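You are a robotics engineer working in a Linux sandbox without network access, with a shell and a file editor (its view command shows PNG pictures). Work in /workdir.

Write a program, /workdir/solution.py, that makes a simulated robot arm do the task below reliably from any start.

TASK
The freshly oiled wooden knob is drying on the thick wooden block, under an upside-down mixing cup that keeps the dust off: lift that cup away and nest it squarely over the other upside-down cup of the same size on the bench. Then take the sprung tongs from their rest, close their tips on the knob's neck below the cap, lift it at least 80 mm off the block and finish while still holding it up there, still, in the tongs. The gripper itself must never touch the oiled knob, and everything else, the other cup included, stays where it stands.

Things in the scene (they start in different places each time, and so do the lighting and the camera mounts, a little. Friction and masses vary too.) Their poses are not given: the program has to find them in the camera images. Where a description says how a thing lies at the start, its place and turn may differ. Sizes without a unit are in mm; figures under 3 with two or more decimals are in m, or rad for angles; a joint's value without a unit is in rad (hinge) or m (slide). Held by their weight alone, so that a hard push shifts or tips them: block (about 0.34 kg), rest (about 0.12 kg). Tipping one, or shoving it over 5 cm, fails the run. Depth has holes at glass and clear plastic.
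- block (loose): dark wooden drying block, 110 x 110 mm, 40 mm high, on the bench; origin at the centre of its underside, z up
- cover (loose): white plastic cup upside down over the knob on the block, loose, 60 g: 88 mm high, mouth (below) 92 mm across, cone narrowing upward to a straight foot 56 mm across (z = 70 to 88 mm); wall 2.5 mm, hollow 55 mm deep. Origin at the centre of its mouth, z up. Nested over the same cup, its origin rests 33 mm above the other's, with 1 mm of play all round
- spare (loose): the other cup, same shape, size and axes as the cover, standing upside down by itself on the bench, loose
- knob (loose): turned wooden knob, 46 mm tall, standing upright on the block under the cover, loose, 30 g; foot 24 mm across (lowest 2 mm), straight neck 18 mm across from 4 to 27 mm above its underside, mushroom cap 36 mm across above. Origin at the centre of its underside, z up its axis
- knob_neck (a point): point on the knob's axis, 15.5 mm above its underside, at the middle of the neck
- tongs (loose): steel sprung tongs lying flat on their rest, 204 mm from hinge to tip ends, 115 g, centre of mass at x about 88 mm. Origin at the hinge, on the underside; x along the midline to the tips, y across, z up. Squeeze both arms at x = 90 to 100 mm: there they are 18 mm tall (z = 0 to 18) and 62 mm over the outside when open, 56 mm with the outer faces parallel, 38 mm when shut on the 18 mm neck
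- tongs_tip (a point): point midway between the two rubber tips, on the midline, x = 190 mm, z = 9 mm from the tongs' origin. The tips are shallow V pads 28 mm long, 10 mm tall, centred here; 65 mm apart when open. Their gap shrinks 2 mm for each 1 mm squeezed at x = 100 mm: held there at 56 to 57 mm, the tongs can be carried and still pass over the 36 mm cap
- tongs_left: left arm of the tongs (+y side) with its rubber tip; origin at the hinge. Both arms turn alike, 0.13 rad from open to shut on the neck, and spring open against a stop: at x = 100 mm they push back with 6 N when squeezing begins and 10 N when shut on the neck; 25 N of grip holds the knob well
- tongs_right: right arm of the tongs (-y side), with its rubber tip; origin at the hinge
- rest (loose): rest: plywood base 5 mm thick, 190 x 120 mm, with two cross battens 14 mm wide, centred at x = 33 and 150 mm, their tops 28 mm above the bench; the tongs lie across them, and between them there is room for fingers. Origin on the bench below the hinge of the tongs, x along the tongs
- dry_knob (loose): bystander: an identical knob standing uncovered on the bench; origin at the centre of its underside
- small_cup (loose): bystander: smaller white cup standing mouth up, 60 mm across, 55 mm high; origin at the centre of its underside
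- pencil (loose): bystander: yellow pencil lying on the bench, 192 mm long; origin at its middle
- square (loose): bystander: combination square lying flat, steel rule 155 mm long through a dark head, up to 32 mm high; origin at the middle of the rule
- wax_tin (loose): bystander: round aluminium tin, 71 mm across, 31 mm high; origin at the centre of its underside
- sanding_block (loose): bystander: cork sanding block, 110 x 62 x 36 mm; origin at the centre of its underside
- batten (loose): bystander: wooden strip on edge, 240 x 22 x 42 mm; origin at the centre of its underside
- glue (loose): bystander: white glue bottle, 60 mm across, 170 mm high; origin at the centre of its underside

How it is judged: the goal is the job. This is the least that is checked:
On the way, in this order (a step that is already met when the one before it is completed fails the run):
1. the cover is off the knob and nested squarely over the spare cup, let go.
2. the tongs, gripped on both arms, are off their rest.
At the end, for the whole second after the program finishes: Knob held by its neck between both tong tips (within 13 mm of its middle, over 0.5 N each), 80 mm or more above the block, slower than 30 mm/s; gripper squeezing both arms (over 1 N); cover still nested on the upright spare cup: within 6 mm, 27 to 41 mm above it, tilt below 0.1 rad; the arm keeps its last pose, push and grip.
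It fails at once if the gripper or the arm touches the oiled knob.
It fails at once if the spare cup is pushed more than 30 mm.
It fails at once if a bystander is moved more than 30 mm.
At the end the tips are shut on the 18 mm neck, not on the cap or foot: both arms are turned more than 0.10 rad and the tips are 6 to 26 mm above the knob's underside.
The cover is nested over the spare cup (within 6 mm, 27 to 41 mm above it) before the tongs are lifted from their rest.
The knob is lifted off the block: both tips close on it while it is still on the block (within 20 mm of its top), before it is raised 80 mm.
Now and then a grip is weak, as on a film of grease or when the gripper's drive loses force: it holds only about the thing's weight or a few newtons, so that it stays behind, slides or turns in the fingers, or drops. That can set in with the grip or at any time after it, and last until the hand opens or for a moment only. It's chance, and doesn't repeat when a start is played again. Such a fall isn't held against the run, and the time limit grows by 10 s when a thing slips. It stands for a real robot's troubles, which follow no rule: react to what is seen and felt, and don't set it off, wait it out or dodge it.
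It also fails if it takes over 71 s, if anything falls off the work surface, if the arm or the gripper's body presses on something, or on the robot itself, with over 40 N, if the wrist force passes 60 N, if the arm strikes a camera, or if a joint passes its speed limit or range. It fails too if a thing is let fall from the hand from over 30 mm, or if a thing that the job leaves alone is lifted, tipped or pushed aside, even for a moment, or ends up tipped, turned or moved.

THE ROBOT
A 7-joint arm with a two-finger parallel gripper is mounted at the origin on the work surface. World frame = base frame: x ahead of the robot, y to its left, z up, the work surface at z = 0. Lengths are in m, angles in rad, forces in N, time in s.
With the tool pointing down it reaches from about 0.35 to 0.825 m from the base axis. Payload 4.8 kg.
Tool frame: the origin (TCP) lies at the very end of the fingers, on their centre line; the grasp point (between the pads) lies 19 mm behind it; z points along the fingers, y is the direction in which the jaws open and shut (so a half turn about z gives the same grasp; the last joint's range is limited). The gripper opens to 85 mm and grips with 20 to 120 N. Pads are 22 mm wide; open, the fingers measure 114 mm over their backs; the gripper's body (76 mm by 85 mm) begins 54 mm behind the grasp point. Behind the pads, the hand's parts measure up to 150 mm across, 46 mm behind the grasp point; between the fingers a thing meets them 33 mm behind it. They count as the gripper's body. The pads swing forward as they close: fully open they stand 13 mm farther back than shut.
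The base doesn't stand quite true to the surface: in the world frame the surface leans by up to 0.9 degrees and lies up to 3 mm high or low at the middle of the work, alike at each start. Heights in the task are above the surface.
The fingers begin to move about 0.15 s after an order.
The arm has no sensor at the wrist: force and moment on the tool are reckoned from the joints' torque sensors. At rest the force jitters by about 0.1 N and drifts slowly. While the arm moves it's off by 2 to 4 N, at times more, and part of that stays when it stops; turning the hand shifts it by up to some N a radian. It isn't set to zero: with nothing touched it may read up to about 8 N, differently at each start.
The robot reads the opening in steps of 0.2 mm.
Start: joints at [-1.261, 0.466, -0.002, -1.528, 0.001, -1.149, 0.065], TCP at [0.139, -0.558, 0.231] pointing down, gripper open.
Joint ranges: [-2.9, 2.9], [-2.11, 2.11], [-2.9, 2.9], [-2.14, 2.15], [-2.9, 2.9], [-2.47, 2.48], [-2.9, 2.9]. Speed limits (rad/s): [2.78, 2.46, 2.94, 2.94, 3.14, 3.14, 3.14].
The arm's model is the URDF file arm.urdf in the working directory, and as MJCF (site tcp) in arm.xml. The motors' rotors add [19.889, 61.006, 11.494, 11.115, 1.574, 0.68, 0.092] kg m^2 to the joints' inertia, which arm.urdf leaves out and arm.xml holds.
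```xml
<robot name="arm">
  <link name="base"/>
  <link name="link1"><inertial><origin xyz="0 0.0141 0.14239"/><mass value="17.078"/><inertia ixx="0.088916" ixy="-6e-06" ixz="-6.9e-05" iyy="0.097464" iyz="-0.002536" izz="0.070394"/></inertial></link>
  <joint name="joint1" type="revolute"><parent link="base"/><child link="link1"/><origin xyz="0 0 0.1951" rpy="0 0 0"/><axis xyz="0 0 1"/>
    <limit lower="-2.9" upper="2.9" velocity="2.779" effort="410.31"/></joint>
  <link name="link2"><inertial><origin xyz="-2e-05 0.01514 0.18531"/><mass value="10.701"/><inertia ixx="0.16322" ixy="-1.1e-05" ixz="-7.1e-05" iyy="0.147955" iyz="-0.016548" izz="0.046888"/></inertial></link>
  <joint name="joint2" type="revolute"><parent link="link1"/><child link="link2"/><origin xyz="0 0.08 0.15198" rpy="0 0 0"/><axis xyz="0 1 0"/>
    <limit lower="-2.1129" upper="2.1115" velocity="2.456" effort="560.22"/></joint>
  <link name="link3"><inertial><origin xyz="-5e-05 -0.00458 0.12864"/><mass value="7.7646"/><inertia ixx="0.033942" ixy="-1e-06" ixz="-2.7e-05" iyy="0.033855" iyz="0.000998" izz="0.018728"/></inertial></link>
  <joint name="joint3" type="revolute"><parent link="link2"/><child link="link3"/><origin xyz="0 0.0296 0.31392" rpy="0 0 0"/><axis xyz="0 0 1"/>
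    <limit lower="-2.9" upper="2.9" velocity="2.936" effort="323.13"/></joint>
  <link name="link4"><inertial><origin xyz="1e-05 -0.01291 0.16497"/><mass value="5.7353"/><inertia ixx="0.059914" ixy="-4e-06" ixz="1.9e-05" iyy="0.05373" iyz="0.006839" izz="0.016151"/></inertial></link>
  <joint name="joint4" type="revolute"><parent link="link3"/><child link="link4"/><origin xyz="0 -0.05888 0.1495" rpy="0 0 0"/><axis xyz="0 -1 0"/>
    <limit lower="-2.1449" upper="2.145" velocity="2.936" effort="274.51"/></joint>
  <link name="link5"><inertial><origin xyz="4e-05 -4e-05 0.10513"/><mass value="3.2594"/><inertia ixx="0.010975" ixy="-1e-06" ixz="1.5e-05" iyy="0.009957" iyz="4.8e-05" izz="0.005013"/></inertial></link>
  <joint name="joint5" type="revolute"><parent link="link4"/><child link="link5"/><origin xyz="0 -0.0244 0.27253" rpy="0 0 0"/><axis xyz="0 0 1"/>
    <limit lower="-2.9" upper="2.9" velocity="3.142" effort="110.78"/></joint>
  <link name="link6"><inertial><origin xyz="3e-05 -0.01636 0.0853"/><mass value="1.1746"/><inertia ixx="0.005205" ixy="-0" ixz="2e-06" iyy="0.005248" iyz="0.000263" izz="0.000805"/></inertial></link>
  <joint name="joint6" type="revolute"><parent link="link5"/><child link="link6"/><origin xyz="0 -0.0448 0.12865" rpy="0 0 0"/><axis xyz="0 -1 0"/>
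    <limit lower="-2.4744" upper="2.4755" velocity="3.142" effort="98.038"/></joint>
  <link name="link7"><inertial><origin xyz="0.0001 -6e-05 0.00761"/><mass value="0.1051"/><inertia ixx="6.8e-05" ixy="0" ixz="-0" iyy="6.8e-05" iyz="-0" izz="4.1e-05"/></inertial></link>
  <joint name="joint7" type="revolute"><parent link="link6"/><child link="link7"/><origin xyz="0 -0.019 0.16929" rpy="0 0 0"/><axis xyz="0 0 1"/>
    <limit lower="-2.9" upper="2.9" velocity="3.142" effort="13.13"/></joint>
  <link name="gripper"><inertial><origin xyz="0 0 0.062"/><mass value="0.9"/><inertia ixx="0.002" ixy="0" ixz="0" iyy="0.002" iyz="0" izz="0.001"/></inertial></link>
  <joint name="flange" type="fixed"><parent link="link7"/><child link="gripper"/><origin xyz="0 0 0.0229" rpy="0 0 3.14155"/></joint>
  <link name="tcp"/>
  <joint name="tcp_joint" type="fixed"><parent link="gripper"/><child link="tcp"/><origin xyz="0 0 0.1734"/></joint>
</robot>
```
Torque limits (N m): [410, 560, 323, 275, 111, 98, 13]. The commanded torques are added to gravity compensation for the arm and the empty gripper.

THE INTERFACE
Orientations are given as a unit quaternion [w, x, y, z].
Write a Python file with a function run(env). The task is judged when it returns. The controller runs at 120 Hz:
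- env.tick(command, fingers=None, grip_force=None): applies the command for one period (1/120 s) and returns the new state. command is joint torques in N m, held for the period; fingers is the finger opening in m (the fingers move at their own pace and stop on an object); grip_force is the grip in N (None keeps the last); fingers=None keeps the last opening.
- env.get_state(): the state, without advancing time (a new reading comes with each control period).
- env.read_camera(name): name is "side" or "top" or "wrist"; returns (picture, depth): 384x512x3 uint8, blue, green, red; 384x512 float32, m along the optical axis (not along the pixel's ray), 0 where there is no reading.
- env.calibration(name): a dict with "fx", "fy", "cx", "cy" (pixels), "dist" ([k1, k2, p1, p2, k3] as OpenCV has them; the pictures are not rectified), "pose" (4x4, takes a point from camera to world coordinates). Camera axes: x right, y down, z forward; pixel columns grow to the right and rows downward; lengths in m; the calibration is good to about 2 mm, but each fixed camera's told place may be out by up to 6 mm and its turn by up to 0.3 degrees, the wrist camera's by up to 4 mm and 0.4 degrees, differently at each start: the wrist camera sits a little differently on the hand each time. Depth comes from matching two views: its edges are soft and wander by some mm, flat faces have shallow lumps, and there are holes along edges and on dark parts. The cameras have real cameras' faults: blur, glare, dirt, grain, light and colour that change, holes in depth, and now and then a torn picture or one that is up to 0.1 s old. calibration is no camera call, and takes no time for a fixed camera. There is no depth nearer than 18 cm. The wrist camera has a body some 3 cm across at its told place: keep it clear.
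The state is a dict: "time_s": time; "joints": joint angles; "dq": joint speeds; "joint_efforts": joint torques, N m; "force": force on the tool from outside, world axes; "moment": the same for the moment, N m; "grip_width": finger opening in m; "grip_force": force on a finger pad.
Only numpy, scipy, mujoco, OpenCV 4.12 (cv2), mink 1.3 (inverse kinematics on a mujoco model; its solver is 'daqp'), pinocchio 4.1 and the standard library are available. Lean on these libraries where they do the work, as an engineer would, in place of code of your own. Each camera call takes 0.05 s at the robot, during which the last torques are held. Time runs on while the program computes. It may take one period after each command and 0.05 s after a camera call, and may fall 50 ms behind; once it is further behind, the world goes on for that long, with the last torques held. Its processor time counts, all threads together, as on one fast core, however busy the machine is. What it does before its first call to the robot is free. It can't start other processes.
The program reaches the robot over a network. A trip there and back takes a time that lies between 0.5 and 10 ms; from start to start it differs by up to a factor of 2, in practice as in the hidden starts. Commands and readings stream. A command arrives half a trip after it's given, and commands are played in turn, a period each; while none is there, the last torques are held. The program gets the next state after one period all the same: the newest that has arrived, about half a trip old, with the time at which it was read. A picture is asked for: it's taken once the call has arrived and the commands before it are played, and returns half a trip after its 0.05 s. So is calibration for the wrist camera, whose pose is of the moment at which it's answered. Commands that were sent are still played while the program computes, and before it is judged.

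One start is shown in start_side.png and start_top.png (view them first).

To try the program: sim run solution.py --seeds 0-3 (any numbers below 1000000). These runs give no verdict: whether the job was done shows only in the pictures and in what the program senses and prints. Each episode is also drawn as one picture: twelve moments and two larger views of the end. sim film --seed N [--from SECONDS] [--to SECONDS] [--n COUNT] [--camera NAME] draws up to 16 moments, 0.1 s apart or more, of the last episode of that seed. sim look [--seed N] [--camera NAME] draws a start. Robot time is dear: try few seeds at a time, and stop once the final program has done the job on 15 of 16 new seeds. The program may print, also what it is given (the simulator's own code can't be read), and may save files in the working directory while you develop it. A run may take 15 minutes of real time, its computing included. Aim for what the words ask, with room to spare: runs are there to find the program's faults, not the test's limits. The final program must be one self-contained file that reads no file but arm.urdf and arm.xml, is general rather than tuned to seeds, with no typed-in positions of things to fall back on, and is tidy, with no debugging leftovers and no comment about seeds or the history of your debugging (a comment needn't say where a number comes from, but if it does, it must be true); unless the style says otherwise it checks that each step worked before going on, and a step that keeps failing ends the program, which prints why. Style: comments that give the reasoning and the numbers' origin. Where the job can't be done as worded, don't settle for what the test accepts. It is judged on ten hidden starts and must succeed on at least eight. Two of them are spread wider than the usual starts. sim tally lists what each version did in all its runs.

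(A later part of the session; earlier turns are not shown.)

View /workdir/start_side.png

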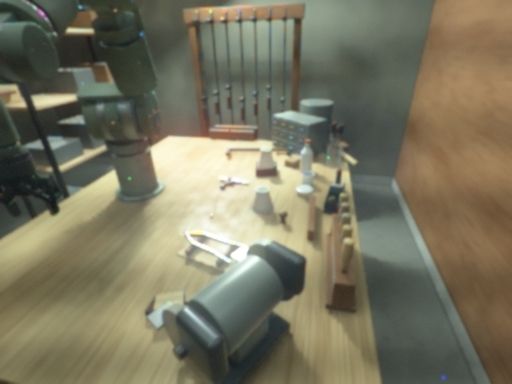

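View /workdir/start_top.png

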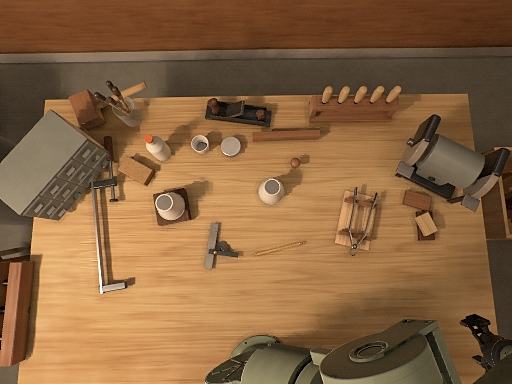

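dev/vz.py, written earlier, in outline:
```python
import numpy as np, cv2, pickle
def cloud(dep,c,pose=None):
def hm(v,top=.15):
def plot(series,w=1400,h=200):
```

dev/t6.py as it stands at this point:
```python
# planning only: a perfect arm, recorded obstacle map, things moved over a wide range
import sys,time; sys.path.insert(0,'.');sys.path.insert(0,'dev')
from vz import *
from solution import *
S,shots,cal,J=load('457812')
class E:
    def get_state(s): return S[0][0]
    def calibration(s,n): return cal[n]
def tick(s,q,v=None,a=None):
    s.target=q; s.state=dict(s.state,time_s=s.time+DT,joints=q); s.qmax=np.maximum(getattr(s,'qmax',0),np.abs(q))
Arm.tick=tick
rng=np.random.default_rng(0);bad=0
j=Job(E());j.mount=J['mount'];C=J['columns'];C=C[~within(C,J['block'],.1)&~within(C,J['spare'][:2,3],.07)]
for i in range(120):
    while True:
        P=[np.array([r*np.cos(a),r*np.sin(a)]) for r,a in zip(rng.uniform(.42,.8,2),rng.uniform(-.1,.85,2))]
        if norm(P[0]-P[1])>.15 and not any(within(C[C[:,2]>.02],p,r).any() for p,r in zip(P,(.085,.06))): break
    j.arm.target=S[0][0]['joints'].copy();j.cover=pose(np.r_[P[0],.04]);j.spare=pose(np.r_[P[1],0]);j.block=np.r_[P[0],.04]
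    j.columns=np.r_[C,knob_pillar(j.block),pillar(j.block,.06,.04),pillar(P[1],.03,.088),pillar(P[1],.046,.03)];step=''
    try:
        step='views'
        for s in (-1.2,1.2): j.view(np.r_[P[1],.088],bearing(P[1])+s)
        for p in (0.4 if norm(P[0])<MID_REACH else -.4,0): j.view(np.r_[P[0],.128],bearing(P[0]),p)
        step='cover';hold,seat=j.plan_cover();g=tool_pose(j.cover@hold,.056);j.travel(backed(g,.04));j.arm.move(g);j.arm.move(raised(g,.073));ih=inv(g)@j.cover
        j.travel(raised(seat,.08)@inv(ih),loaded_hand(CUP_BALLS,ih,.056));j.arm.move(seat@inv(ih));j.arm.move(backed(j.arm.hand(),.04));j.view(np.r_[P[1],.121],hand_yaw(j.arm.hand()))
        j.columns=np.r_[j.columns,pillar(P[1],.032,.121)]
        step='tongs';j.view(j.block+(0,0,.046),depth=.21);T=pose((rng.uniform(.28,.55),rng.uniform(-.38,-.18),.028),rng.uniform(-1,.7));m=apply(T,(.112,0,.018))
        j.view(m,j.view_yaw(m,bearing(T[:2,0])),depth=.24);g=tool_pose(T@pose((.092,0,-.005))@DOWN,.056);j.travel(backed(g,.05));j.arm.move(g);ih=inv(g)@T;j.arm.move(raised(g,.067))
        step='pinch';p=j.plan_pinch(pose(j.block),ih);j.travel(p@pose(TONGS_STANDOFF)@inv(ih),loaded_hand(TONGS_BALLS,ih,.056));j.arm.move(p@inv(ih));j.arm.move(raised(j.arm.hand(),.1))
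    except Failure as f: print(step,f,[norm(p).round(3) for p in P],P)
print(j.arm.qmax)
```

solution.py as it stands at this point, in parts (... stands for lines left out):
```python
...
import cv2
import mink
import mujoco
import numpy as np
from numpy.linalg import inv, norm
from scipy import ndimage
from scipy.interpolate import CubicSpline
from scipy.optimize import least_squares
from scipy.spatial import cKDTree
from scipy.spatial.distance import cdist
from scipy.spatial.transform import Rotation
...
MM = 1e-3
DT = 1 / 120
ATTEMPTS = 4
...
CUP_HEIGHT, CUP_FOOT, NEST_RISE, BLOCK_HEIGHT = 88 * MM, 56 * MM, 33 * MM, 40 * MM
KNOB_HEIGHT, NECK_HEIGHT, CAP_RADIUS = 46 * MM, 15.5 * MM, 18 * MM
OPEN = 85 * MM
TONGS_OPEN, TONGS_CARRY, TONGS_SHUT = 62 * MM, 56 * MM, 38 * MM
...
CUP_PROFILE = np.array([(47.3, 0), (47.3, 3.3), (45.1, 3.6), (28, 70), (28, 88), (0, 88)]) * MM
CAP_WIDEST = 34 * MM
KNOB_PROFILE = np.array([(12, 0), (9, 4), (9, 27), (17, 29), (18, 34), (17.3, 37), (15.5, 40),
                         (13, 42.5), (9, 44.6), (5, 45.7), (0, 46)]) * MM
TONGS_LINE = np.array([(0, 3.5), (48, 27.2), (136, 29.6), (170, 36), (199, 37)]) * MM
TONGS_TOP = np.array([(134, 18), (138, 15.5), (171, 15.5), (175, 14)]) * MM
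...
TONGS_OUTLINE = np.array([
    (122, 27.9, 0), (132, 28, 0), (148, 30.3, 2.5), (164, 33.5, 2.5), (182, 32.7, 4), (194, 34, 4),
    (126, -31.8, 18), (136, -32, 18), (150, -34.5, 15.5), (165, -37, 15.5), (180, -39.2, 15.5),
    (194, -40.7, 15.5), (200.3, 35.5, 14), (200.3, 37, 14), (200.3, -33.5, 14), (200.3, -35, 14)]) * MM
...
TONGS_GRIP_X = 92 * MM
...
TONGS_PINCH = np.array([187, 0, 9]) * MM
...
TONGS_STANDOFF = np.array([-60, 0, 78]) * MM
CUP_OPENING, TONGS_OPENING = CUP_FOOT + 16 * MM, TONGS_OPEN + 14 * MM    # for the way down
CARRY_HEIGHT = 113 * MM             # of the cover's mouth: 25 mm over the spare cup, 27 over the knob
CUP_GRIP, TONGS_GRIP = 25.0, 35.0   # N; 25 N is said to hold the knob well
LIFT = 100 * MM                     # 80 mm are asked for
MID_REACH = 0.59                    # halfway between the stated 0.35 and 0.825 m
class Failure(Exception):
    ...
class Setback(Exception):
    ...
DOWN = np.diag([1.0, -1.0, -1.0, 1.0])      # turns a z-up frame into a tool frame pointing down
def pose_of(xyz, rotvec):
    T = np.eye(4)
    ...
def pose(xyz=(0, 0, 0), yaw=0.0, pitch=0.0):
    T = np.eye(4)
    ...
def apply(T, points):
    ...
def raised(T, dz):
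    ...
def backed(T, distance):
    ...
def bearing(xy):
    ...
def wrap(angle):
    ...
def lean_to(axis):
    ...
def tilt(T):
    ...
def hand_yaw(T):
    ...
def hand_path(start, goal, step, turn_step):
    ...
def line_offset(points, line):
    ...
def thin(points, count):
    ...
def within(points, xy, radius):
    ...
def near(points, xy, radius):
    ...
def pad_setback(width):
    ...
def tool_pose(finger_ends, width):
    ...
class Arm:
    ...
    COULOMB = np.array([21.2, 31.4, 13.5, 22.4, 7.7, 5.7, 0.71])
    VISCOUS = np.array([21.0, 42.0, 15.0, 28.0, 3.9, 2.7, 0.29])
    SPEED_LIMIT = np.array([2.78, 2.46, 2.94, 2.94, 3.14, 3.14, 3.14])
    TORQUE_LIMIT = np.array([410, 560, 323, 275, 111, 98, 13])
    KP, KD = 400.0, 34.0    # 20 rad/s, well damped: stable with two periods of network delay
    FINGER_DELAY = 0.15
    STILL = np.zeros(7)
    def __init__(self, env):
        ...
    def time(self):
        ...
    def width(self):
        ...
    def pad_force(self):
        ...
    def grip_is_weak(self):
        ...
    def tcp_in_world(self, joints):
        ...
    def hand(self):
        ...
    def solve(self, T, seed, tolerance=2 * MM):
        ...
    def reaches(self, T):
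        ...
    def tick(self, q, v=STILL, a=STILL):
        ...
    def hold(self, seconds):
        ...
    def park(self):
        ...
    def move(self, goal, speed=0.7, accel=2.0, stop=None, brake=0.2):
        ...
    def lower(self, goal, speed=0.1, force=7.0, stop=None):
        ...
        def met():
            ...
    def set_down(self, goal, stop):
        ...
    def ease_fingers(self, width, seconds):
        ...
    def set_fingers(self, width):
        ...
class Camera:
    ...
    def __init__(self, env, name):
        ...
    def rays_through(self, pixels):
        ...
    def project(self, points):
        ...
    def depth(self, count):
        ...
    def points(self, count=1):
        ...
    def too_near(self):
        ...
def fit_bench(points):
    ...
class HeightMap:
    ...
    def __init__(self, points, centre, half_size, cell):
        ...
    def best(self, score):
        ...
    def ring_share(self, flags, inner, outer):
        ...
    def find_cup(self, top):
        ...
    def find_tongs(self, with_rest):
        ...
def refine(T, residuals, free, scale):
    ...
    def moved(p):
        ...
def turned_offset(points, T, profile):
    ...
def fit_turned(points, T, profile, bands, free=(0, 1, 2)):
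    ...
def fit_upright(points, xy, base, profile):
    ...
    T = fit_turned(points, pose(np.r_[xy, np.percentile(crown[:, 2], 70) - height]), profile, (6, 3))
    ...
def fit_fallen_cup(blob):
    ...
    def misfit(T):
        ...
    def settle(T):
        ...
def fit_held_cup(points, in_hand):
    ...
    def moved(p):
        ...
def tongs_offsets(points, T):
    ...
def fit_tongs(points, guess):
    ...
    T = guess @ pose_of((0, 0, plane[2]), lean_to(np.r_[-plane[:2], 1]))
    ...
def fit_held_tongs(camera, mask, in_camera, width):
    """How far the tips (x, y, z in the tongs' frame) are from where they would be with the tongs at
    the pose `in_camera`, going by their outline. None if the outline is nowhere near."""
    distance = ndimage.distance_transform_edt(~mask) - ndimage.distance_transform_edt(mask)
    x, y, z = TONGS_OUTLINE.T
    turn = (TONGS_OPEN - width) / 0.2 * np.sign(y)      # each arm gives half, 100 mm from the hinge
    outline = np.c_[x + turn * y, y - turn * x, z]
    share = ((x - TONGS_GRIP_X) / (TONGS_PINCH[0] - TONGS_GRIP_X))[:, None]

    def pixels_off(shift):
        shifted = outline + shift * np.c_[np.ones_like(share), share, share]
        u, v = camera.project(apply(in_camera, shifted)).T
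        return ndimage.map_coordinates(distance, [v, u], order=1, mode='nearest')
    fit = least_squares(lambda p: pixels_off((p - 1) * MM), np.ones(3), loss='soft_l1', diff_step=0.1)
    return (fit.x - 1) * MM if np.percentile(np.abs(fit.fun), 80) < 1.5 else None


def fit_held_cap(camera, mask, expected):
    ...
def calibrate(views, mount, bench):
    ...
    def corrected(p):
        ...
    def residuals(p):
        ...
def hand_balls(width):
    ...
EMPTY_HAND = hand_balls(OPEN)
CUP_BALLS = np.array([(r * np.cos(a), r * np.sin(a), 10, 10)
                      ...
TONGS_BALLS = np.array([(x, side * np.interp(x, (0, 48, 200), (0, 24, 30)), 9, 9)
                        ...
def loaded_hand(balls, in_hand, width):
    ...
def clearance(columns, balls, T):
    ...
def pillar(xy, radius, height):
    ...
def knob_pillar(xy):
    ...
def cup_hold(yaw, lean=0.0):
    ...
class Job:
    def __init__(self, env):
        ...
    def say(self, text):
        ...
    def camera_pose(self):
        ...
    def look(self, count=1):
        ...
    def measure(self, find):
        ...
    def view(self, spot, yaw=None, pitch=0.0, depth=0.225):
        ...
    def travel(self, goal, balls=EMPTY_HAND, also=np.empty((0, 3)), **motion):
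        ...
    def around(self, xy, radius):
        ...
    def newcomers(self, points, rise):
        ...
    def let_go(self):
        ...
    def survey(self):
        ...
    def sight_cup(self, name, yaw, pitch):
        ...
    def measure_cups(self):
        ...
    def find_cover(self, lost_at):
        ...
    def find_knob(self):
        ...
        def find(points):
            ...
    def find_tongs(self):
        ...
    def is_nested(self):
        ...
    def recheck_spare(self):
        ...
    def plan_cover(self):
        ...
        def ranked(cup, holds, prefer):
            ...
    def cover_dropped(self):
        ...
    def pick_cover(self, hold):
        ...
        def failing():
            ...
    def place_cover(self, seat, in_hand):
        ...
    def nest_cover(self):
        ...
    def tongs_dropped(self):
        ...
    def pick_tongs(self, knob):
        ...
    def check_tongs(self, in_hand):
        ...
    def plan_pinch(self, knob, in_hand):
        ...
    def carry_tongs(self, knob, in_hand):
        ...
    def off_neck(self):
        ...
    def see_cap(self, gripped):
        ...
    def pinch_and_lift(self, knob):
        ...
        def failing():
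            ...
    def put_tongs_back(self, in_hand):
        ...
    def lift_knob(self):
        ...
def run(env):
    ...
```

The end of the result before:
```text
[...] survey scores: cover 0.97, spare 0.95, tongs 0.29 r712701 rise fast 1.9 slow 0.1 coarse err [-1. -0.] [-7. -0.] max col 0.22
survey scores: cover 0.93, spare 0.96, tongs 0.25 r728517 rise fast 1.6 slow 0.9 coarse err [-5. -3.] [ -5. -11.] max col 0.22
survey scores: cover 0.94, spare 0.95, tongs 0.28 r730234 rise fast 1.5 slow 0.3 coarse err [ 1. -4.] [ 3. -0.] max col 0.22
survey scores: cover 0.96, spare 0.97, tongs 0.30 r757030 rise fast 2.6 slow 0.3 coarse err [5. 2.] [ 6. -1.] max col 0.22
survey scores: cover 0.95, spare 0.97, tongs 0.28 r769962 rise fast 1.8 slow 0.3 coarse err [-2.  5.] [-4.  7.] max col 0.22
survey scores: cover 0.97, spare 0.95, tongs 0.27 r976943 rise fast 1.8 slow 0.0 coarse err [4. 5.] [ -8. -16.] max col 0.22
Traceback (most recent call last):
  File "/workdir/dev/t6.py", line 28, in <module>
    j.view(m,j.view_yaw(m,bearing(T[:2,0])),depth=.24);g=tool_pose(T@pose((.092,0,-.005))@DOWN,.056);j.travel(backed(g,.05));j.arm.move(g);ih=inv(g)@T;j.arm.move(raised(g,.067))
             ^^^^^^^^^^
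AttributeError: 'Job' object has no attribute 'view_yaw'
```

```bash
cd /workdir; sed -i 's/j.view_yaw(m,bearing(T\[:2,0\]))/bearing(T[:2,0])/; s/range(120)/range(50)/' dev/t6.py; python dev/t6.py; cat > dev/t8.py <<'E'
import sys; sys.path.insert(0,'.');sys.path.insert(0,'dev')
from vz import *
from solution import *
S,shots,cal,J=load('457812')
class E:
    def calibration(s,n): return cal[n]
    def read_camera(s,n): return s.q.pop()[1]
e=E();cam=Camera(e,'wrist');m=J['mount']
e.q=[s for s in shots if 24<s[2]['time_s']<26][:3];mask=cam.too_near()
ih=inv(tool_pose(pose((.092,0,-.005))@DOWN,.056))
for dx,dz,p in [(0,0,0),(.004,0,0),(0,.004,0),(0,.01,0),(0,0,.08),(0,0,-.1),(0,0,.3),(0,0,-.3),(.015,0,0)]:
    r=fit_held_tongs(cam,mask,inv(m)@pose((dx,0,dz),pitch=p)@ih,.0563);print(dx,dz,p,None if r is None else r*1e3)
e.q=shots[-3:];mask=cam.too_near();j=Job.__new__(Job);j.mount=m;j.wrist=cam;cam.too_near=lambda:mask;j.arm=type('A',(),{'park':lambda s:0})()
g=apply(ih,(.187,0,.009+.0185))+(0,0,.003)
for p in (0,.1,.2,.3,.45): print(p,g*1e3,j.see_cap(apply(pose(pitch=p),g)))
E
python dev/t8.py; sim run solution.py --seeds 100-107
```

```text
[1.2606 1.0732 0.0015 2.0943 0.568  1.9229 2.0577]
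0 0 0 [ 0.9331 -0.094  -0.1278]
0.004 0 0 [-3.4602 -0.3103  1.0138]
0 0.004 0 None
0 0.01 0 None
0 0 0.08 [ 2.3121 -0.1299 -7.6092]
0 0 -0.1 [-2.207  -0.3194 10.0927]
0 0 0.3 [  2.8185  -0.2913 -30.3521]
0 0 -0.3 None
0.015 0 0 [-14.069   -0.0815  -0.3004]
0 [ 95.       0.     -33.8213] [ 0.0964  0.     -0.0325]
0.1 [ 95.       0.     -33.8213] [ 0.0961 -0.     -0.0341]
0.2 [ 95.       0.     -33.8213] [ 0.0943 -0.0001 -0.043 ]
0.3 [ 95.       0.     -33.8213] [ 0.0961 -0.     -0.0341]
0.45 [ 95.       0.     -33.8213] [ 0.0965  0.     -0.0322]
seed 100: ran (29.34 s, 0.22 s of it while the program computed)
  peaks (forces smoothed over 0.04 s; joint_speed as a share of its limit): {'wrist_N': 7.46, 'joint_speed': 0.75}
  printed:
      0.0 s  survey scores: cover 0.94, spare 0.95, tongs 0.26
      8.7 s  cups measured; the views agree within 0.2 mm
     16.7 s  cover nested, [ 0.5 -0.5 33. ] mm from the spare cup
     19.3 s  tongs at [ 0.467 -0.31   0.029], yaw 0.29, tilt 0.03
     28.0 s  done: the knob is held 98 mm above the block
seed 101: ran (31.41 s, 0.23 s of it while the program computed)
  peaks (forces smoothed over 0.04 s; joint_speed as a share of its limit): {'wrist_N': 11.0, 'joint_speed': 0.74}
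  printed:
      0.0 s  survey scores: cover 0.95, spare 0.98, tongs 0.27
      8.9 s  cups measured; the views agree within 0.2 mm
     16.8 s  cover nested, [-0.1 -0.1 33. ] mm from the spare cup
     20.1 s  tongs at [ 0.331 -0.266  0.027], yaw -0.15, tilt 0.02
     30.1 s  done: the knob is held 94 mm above the block
seed 102: ran (28.95 s, 0.27 s of it while the program computed)
  peaks (forces smoothed over 0.04 s; joint_speed as a share of its limit): {'wrist_N': 10.02, 'joint_speed': 0.75}
  printed:
      0.0 s  survey scores: cover 0.95, spare 0.96, tongs 0.28
      8.7 s  cups measured; the views agree within 0.3 mm
     16.6 s  cover nested, [ 0.6 -0.4 33.1] mm from the spare cup
     19.2 s  tongs at [ 0.417 -0.281  0.028], yaw 0.50, tilt 0.02
     27.6 s  done: the knob is held 102 mm above the block
seed 103: ran (29.64 s, 0.21 s of it while the program computed)
  peaks (forces smoothed over 0.04 s; joint_speed as a share of its limit): {'wrist_N': 9.56, 'joint_speed': 0.74}
  printed:
      0.0 s  survey scores: cover 0.93, spare 0.95, tongs 0.27
      8.3 s  cups measured; the views agree within 0.2 mm
     16.1 s  cover nested, [-0.  -0.  33.1] mm from the spare cup
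     18.6 s  tongs at [ 0.412 -0.171  0.028], yaw -0.11, tilt 0.02
     28.3 s  done: the knob is held 96 mm above the block
seed 104: ran (29.38 s, 0.21 s of it while the program computed)
  peaks (forces smoothed over 0.04 s; joint_speed as a share of its limit): {'wrist_N': 11.96, 'joint_speed': 0.74}
  printed:
      0.0 s  survey scores: cover 0.97, spare 0.95, tongs 0.30
      8.6 s  cups measured; the views agree within 0.2 mm
     12.8 s  the cover has slid 2 mm in the fingers; allowing for it
     16.7 s  cover nested, [ 0.3 -0.3 33. ] mm from the spare cup
     19.4 s  tongs at [ 0.442 -0.201  0.028], yaw -0.07, tilt 0.02
     28.1 s  done: the knob is held 96 mm above the block
seed 105: ran (29.04 s, 0.2 s of it while the program computed)
  peaks (forces smoothed over 0.04 s; joint_speed as a share of its limit): {'wrist_N': 9.69, 'joint_speed': 0.74}
  printed:
      0.0 s  survey scores: cover 0.95, spare 0.94, tongs 0.26
      8.4 s  cups measured; the views agree within 0.1 mm
     16.1 s  cover nested, [ 0.  -0.4 33. ] mm from the spare cup
     18.7 s  tongs at [ 0.276 -0.329  0.028], yaw 0.04, tilt 0.02
     27.7 s  done: the knob is held 104 mm above the block
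seed 106: ran (31.87 s, 0.2 s of it while the program computed)
  peaks (forces smoothed over 0.04 s; joint_speed as a share of its limit): {'wrist_N': 11.54, 'joint_speed': 0.75}
  printed:
      0.0 s  survey scores: cover 0.95, spare 0.95, tongs 0.25
      8.8 s  cups measured; the views agree within 0.2 mm
     16.8 s  cover nested, [ 0.1 -0.5 33. ] mm from the spare cup
     20.4 s  tongs at [ 0.363 -0.333  0.028], yaw -0.47, tilt 0.02
     30.6 s  done: the knob is held 103 mm above the block
seed 107: ran (29.47 s, 0.27 s of it while the program computed)
  peaks (forces smoothed over 0.04 s; joint_speed as a share of its limit): {'wrist_N': 6.69, 'joint_speed': 0.75}
  printed:
      0.0 s  survey scores: cover 0.94, spare 0.96, tongs 0.25
      8.4 s  cups measured; the views agree within 0.2 mm
     16.1 s  cover nested, [ 0.2 -0.5 33.1] mm from the spare cup
     19.1 s  tongs at [ 0.34  -0.341  0.028], yaw -0.78, tilt 0.03
     28.2 s  done: the knob is held 98 mm above the block
seed 100 drawn, picture: /workdir/pics/film_33_100.png
seed 101 drawn, picture: /workdir/pics/film_33_101.png
seed 102 drawn, picture: /workdir/pics/film_33_102.png
seed 103 drawn, picture: /workdir/pics/film_33_103.png
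seed 104 drawn, picture: /workdir/pics/film_33_104.png
seed 105 drawn, picture: /workdir/pics/film_33_105.png
seed 106 drawn, picture: /workdir/pics/film_33_106.png
seed 107 drawn, picture: /workdir/pics/film_33_107.png
8 run
```

```bash
cd /workdir; cat > dev/t9.py <<'E'
import sys,glob; sys.path.insert(0,'.');sys.path.insert(0,'dev')
from vz import *
import solution
from solution import *
ls=solution.least_squares;last=[]
def spy(*a,**k): r=ls(*a,**k);last.append(r);return r
solution.least_squares=spy
for f in sorted(glob.glob('data/r*.pkl')):
    S,shots,cal,J=load(f[6:12])
    class E:
        def calibration(s,n): return cal[n]
        def read_camera(s,n): return s.q.pop()[1]
    e=E();cam=Camera(e,'wrist');ih=inv(tool_pose(pose((.092,0,-.005))@DOWN,.056))
    sel=[s for s in shots if .0555<s[2]['grip_width']<.057 and 4<s[2]['grip_force']<12];o=[]
    for i in range(0,len(sel)-2,3):
        e.q=sel[i:i+3];fit_held_tongs(cam,cam.too_near(),inv(J['mount'])@ih,sel[i][2]['grip_width']);o.append(round(float(np.percentile(abs(last[-1].fun),80)),2))
    print(f,o)
E
python dev/t9.py; python -c "
import cv2,numpy as np
I=[cv2.imread(f'pics/film_33_{s}.png')[675:] for s in range(100,108)]
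cv2.imwrite('m.png',cv2.resize(np.vstack([np.hstack(I[i:i+2]) for i in range(0,8,2)]),None,fx=.83,fy=.83,interpolation=cv2.INTER_AREA))"
```

View /workdir/m.png

```text
data/r011794.pkl [1.16, 1.12]
data/r023770.pkl [0.6, 0.86]
data/r064167.pkl [1.31, 1.99, 1.71]
data/r116393.pkl []
data/r132096.pkl [1.04, 0.96]
data/r137079.pkl [0.82]
data/r215607.pkl [0.69, 0.67]
data/r457812.pkl [1.26, 1.26]
data/r474692.pkl [1.07, 1.16]
data/r690286.pkl [1.13, 1.31]
data/r712701.pkl [1.28, 1.37]
data/r728517.pkl [1.07, 1.11]
data/r730234.pkl [1.06, 1.36]
data/r757030.pkl [1.13]
data/r769962.pkl [1.13, 1.08, 0.66, 0.91]
data/r976943.pkl [0.7, 0.93]
```

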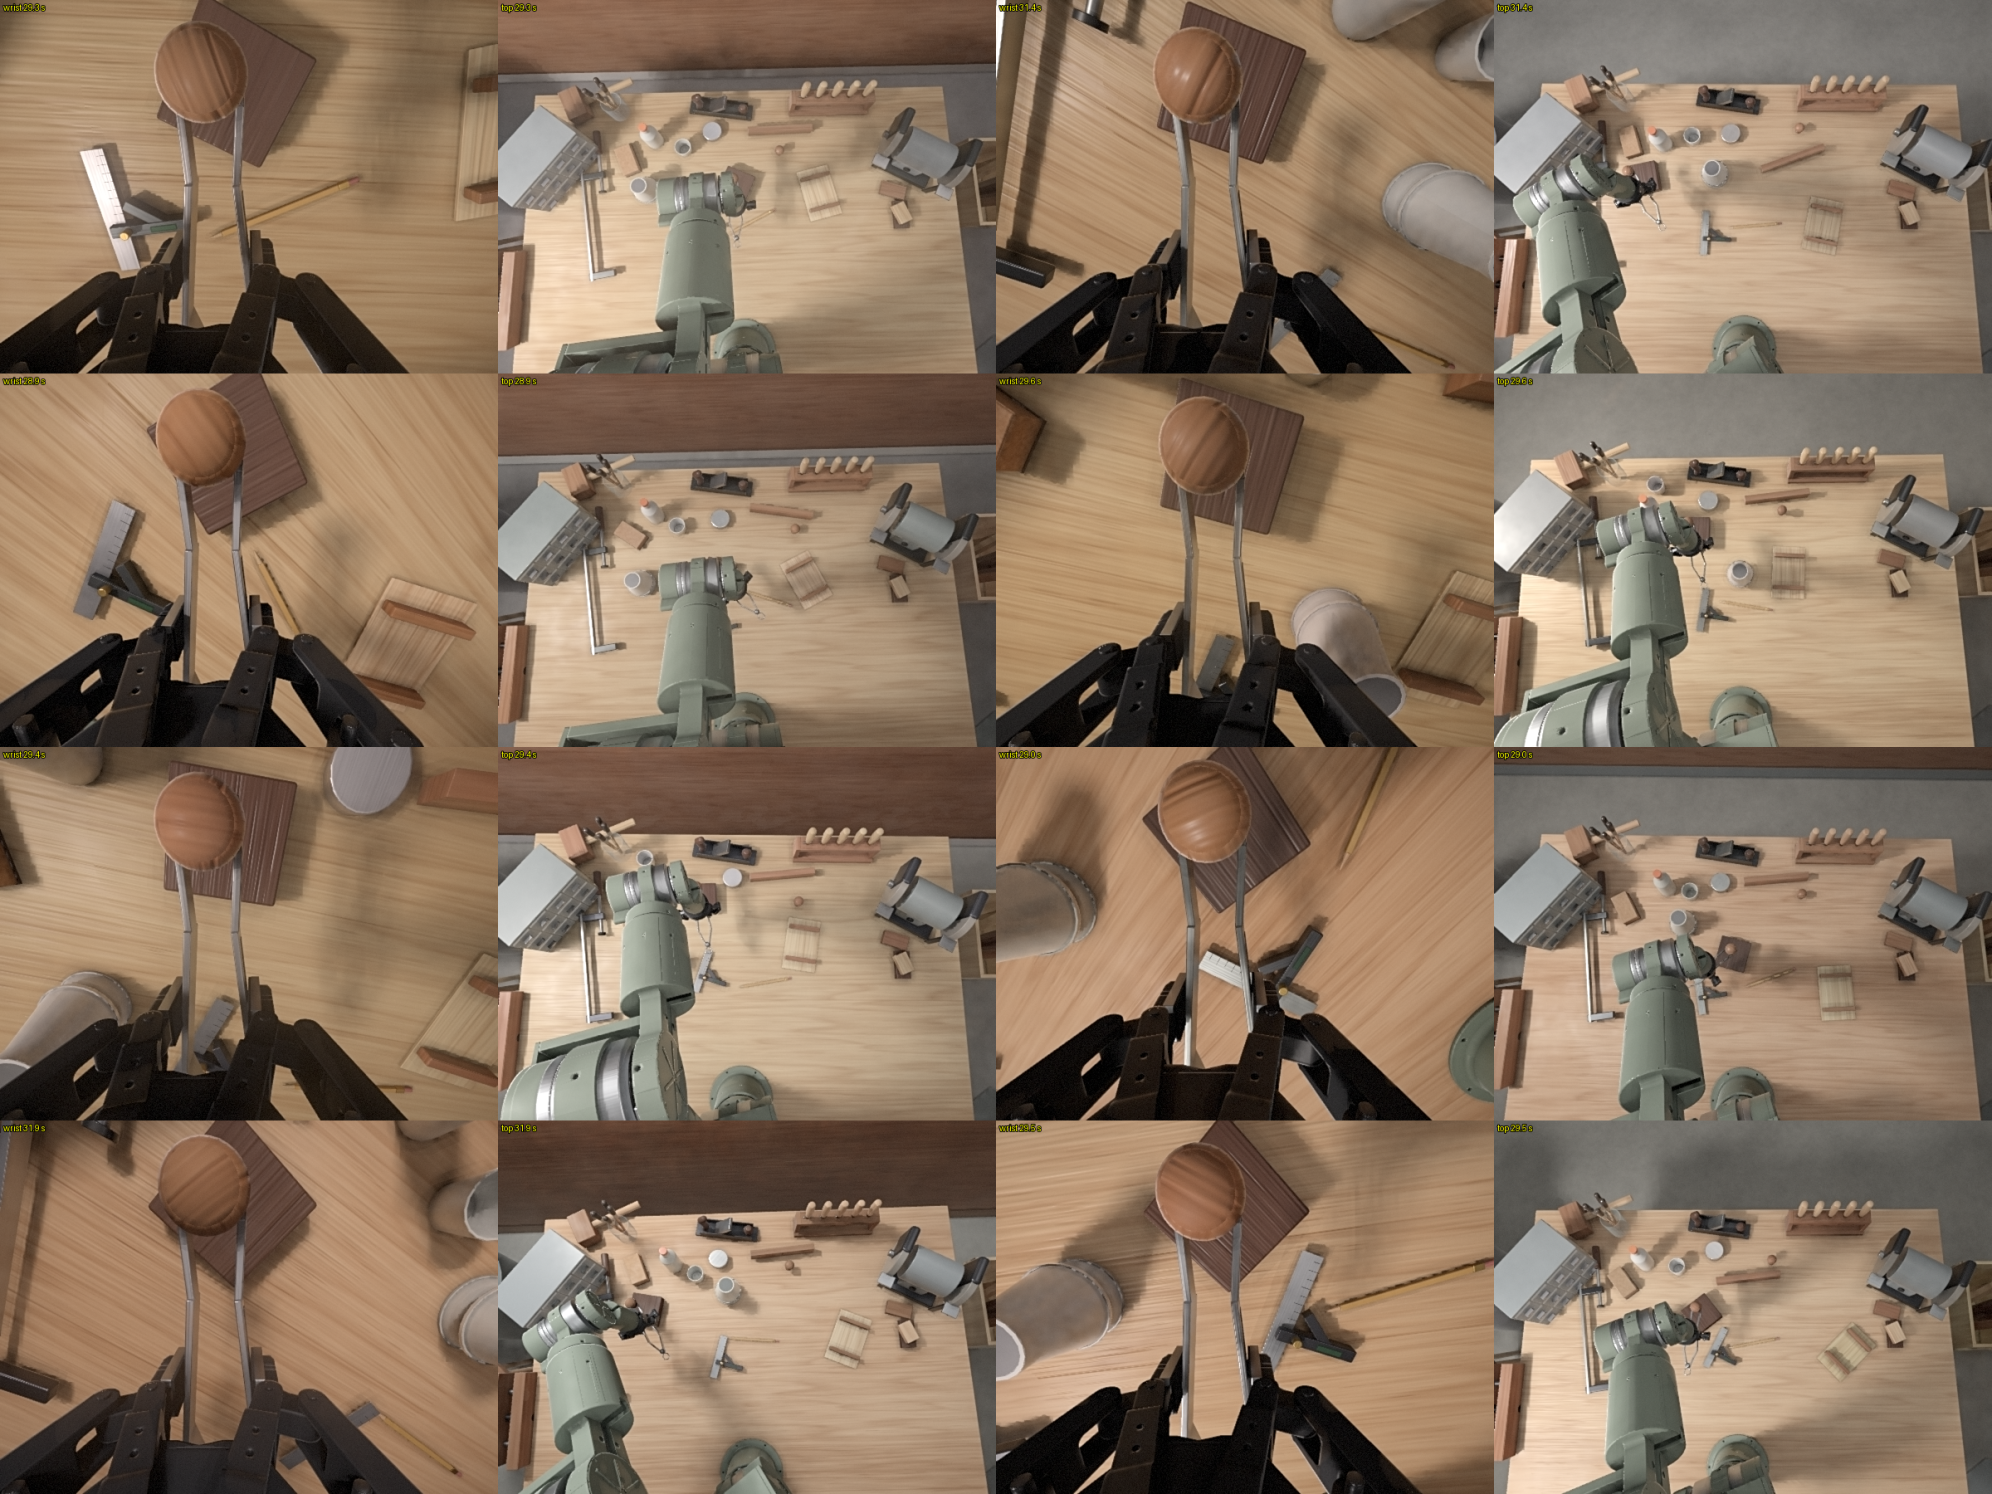

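```bash
cd /workdir; python - <<'E'
s=open('solution.py').read()
def rep(a,b):
    global s
    assert s.count(a)==1,(s.count(a),a)
    s=s.replace(a,b)
rep("""    distance = ndimage.distance_transform_edt(~mask) - ndimage.distance_transform_edt(mask)
""","""    distance = ndimage.distance_transform_edt(~mask) - ndimage.distance_transform_edt(mask)
    distance -= 0.5 * np.sign(distance)                 # the edge lies between two pixels
""")
rep("""    def pixels_off(shift):
        shifted""","""    def pixels_off(shift):      # the tongs slide along x, and turn about the grip in y and z
        shifted""")
rep("""    fit = least_squares(lambda p: pixels_off((p - 1) * MM), np.ones(3), loss='soft_l1', diff_step=0.1)
    return (fit.x - 1) * MM if np.percentile(np.abs(fit.fun), 80) < 1.5 else None
""","""    fit = least_squares(pixels_off, np.zeros(3), loss='soft_l1', x_scale=MM)
    # Tongs that sit as gripped match to about a pixel.
    return fit.x if np.percentile(np.abs(fit.fun), 80) < 2.5 else None
""")
open('solution.py','w').write(s)
E
sed -i 's/o.append(round(float(np.percentile(abs(last\[-1\].fun),80)),2))/o.append((round(float(np.percentile(abs(last[-1].fun),80)),2),(last[-1].x*1e3).round(1).tolist()))/' dev/t9.py; python dev/t9.py; python dev/t8.py
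```

```text
data/r011794.pkl [(0.53, [-0.6, -0.2, 1.3]), (0.56, [-0.6, -0.2, 1.2])]
data/r023770.pkl [(0.36, [-0.0, -0.5, 0.7]), (0.6, [-0.1, -0.6, 0.7])]
data/r064167.pkl [(0.75, [0.3, 0.0, 1.6]), (1.49, [0.4, -0.4, -7.7]), (1.17, [0.8, -0.0, -7.7])]
data/r116393.pkl []
data/r132096.pkl [(0.56, [-0.1, -0.5, 1.0]), (0.53, [-0.2, -0.6, 1.1])]
data/r137079.pkl [(0.45, [-0.7, -0.0, 0.5])]
data/r215607.pkl [(0.48, [-0.9, -0.5, 0.7]), (0.54, [-0.8, -0.6, 0.6])]
data/r457812.pkl [(0.71, [0.5, -0.3, 1.4]), (0.71, [0.5, -0.3, 1.4])]
data/r474692.pkl [(0.59, [-0.2, -0.1, 1.8]), (0.66, [-0.1, -0.2, 1.7])]
data/r690286.pkl [(0.63, [-0.5, -0.0, 2.4]), (0.86, [-0.2, -0.1, 1.3])]
data/r712701.pkl [(0.7, [-0.0, -0.0, 1.8]), (0.79, [0.0, -0.1, 1.6])]
data/r728517.pkl [(0.59, [-0.4, 0.0, 1.6]), (0.67, [-0.2, 0.1, 1.3])]
data/r730234.pkl [(0.66, [-1.3, -0.3, -1.1]), (0.68, [-1.2, -0.4, -1.6])]
data/r757030.pkl [(0.59, [0.0, 0.1, 0.2])]
data/r769962.pkl [(0.59, [-1.2, -0.7, 0.3]), (0.66, [-1.1, -0.8, 0.1]), (0.52, [-1.5, -0.7, 0.8]), (0.65, [-1.1, -0.7, 0.1])]
data/r976943.pkl [(0.35, [0.2, -0.2, 1.2]), (0.37, [0.2, -0.2, 1.2])]
0 0 0 [ 0.6629 -0.2965  0.785 ]
0.004 0 0 [-3.3371 -0.2965  0.785 ]
0 0.004 0 [ 0.2707 -0.314   5.6716]
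0 0.01 0 [ 0.1053 -0.3584 11.6907]
0 0 0.08 [ 2.2587 -0.2357 -7.3597]
0 0 -0.1 [-2.1769 -0.387  10.0582]
0 0 0.3 [  2.815   -0.2416 -30.1079]
0 0 -0.3 None
0.015 0 0 [-14.3371  -0.2965   0.785 ]
0 [ 95.       0.     -33.8213] [ 0.0964  0.     -0.0325]
0.1 [ 95.       0.     -33.8213] [ 0.0961 -0.     -0.0341]
0.2 [ 95.       0.     -33.8213] [ 0.0943 -0.0001 -0.043 ]
0.3 [ 95.       0.     -33.8213] [ 0.0961 -0.     -0.0341]
0.45 [ 95.       0.     -33.8213] [ 0.0965  0.     -0.0322]
```

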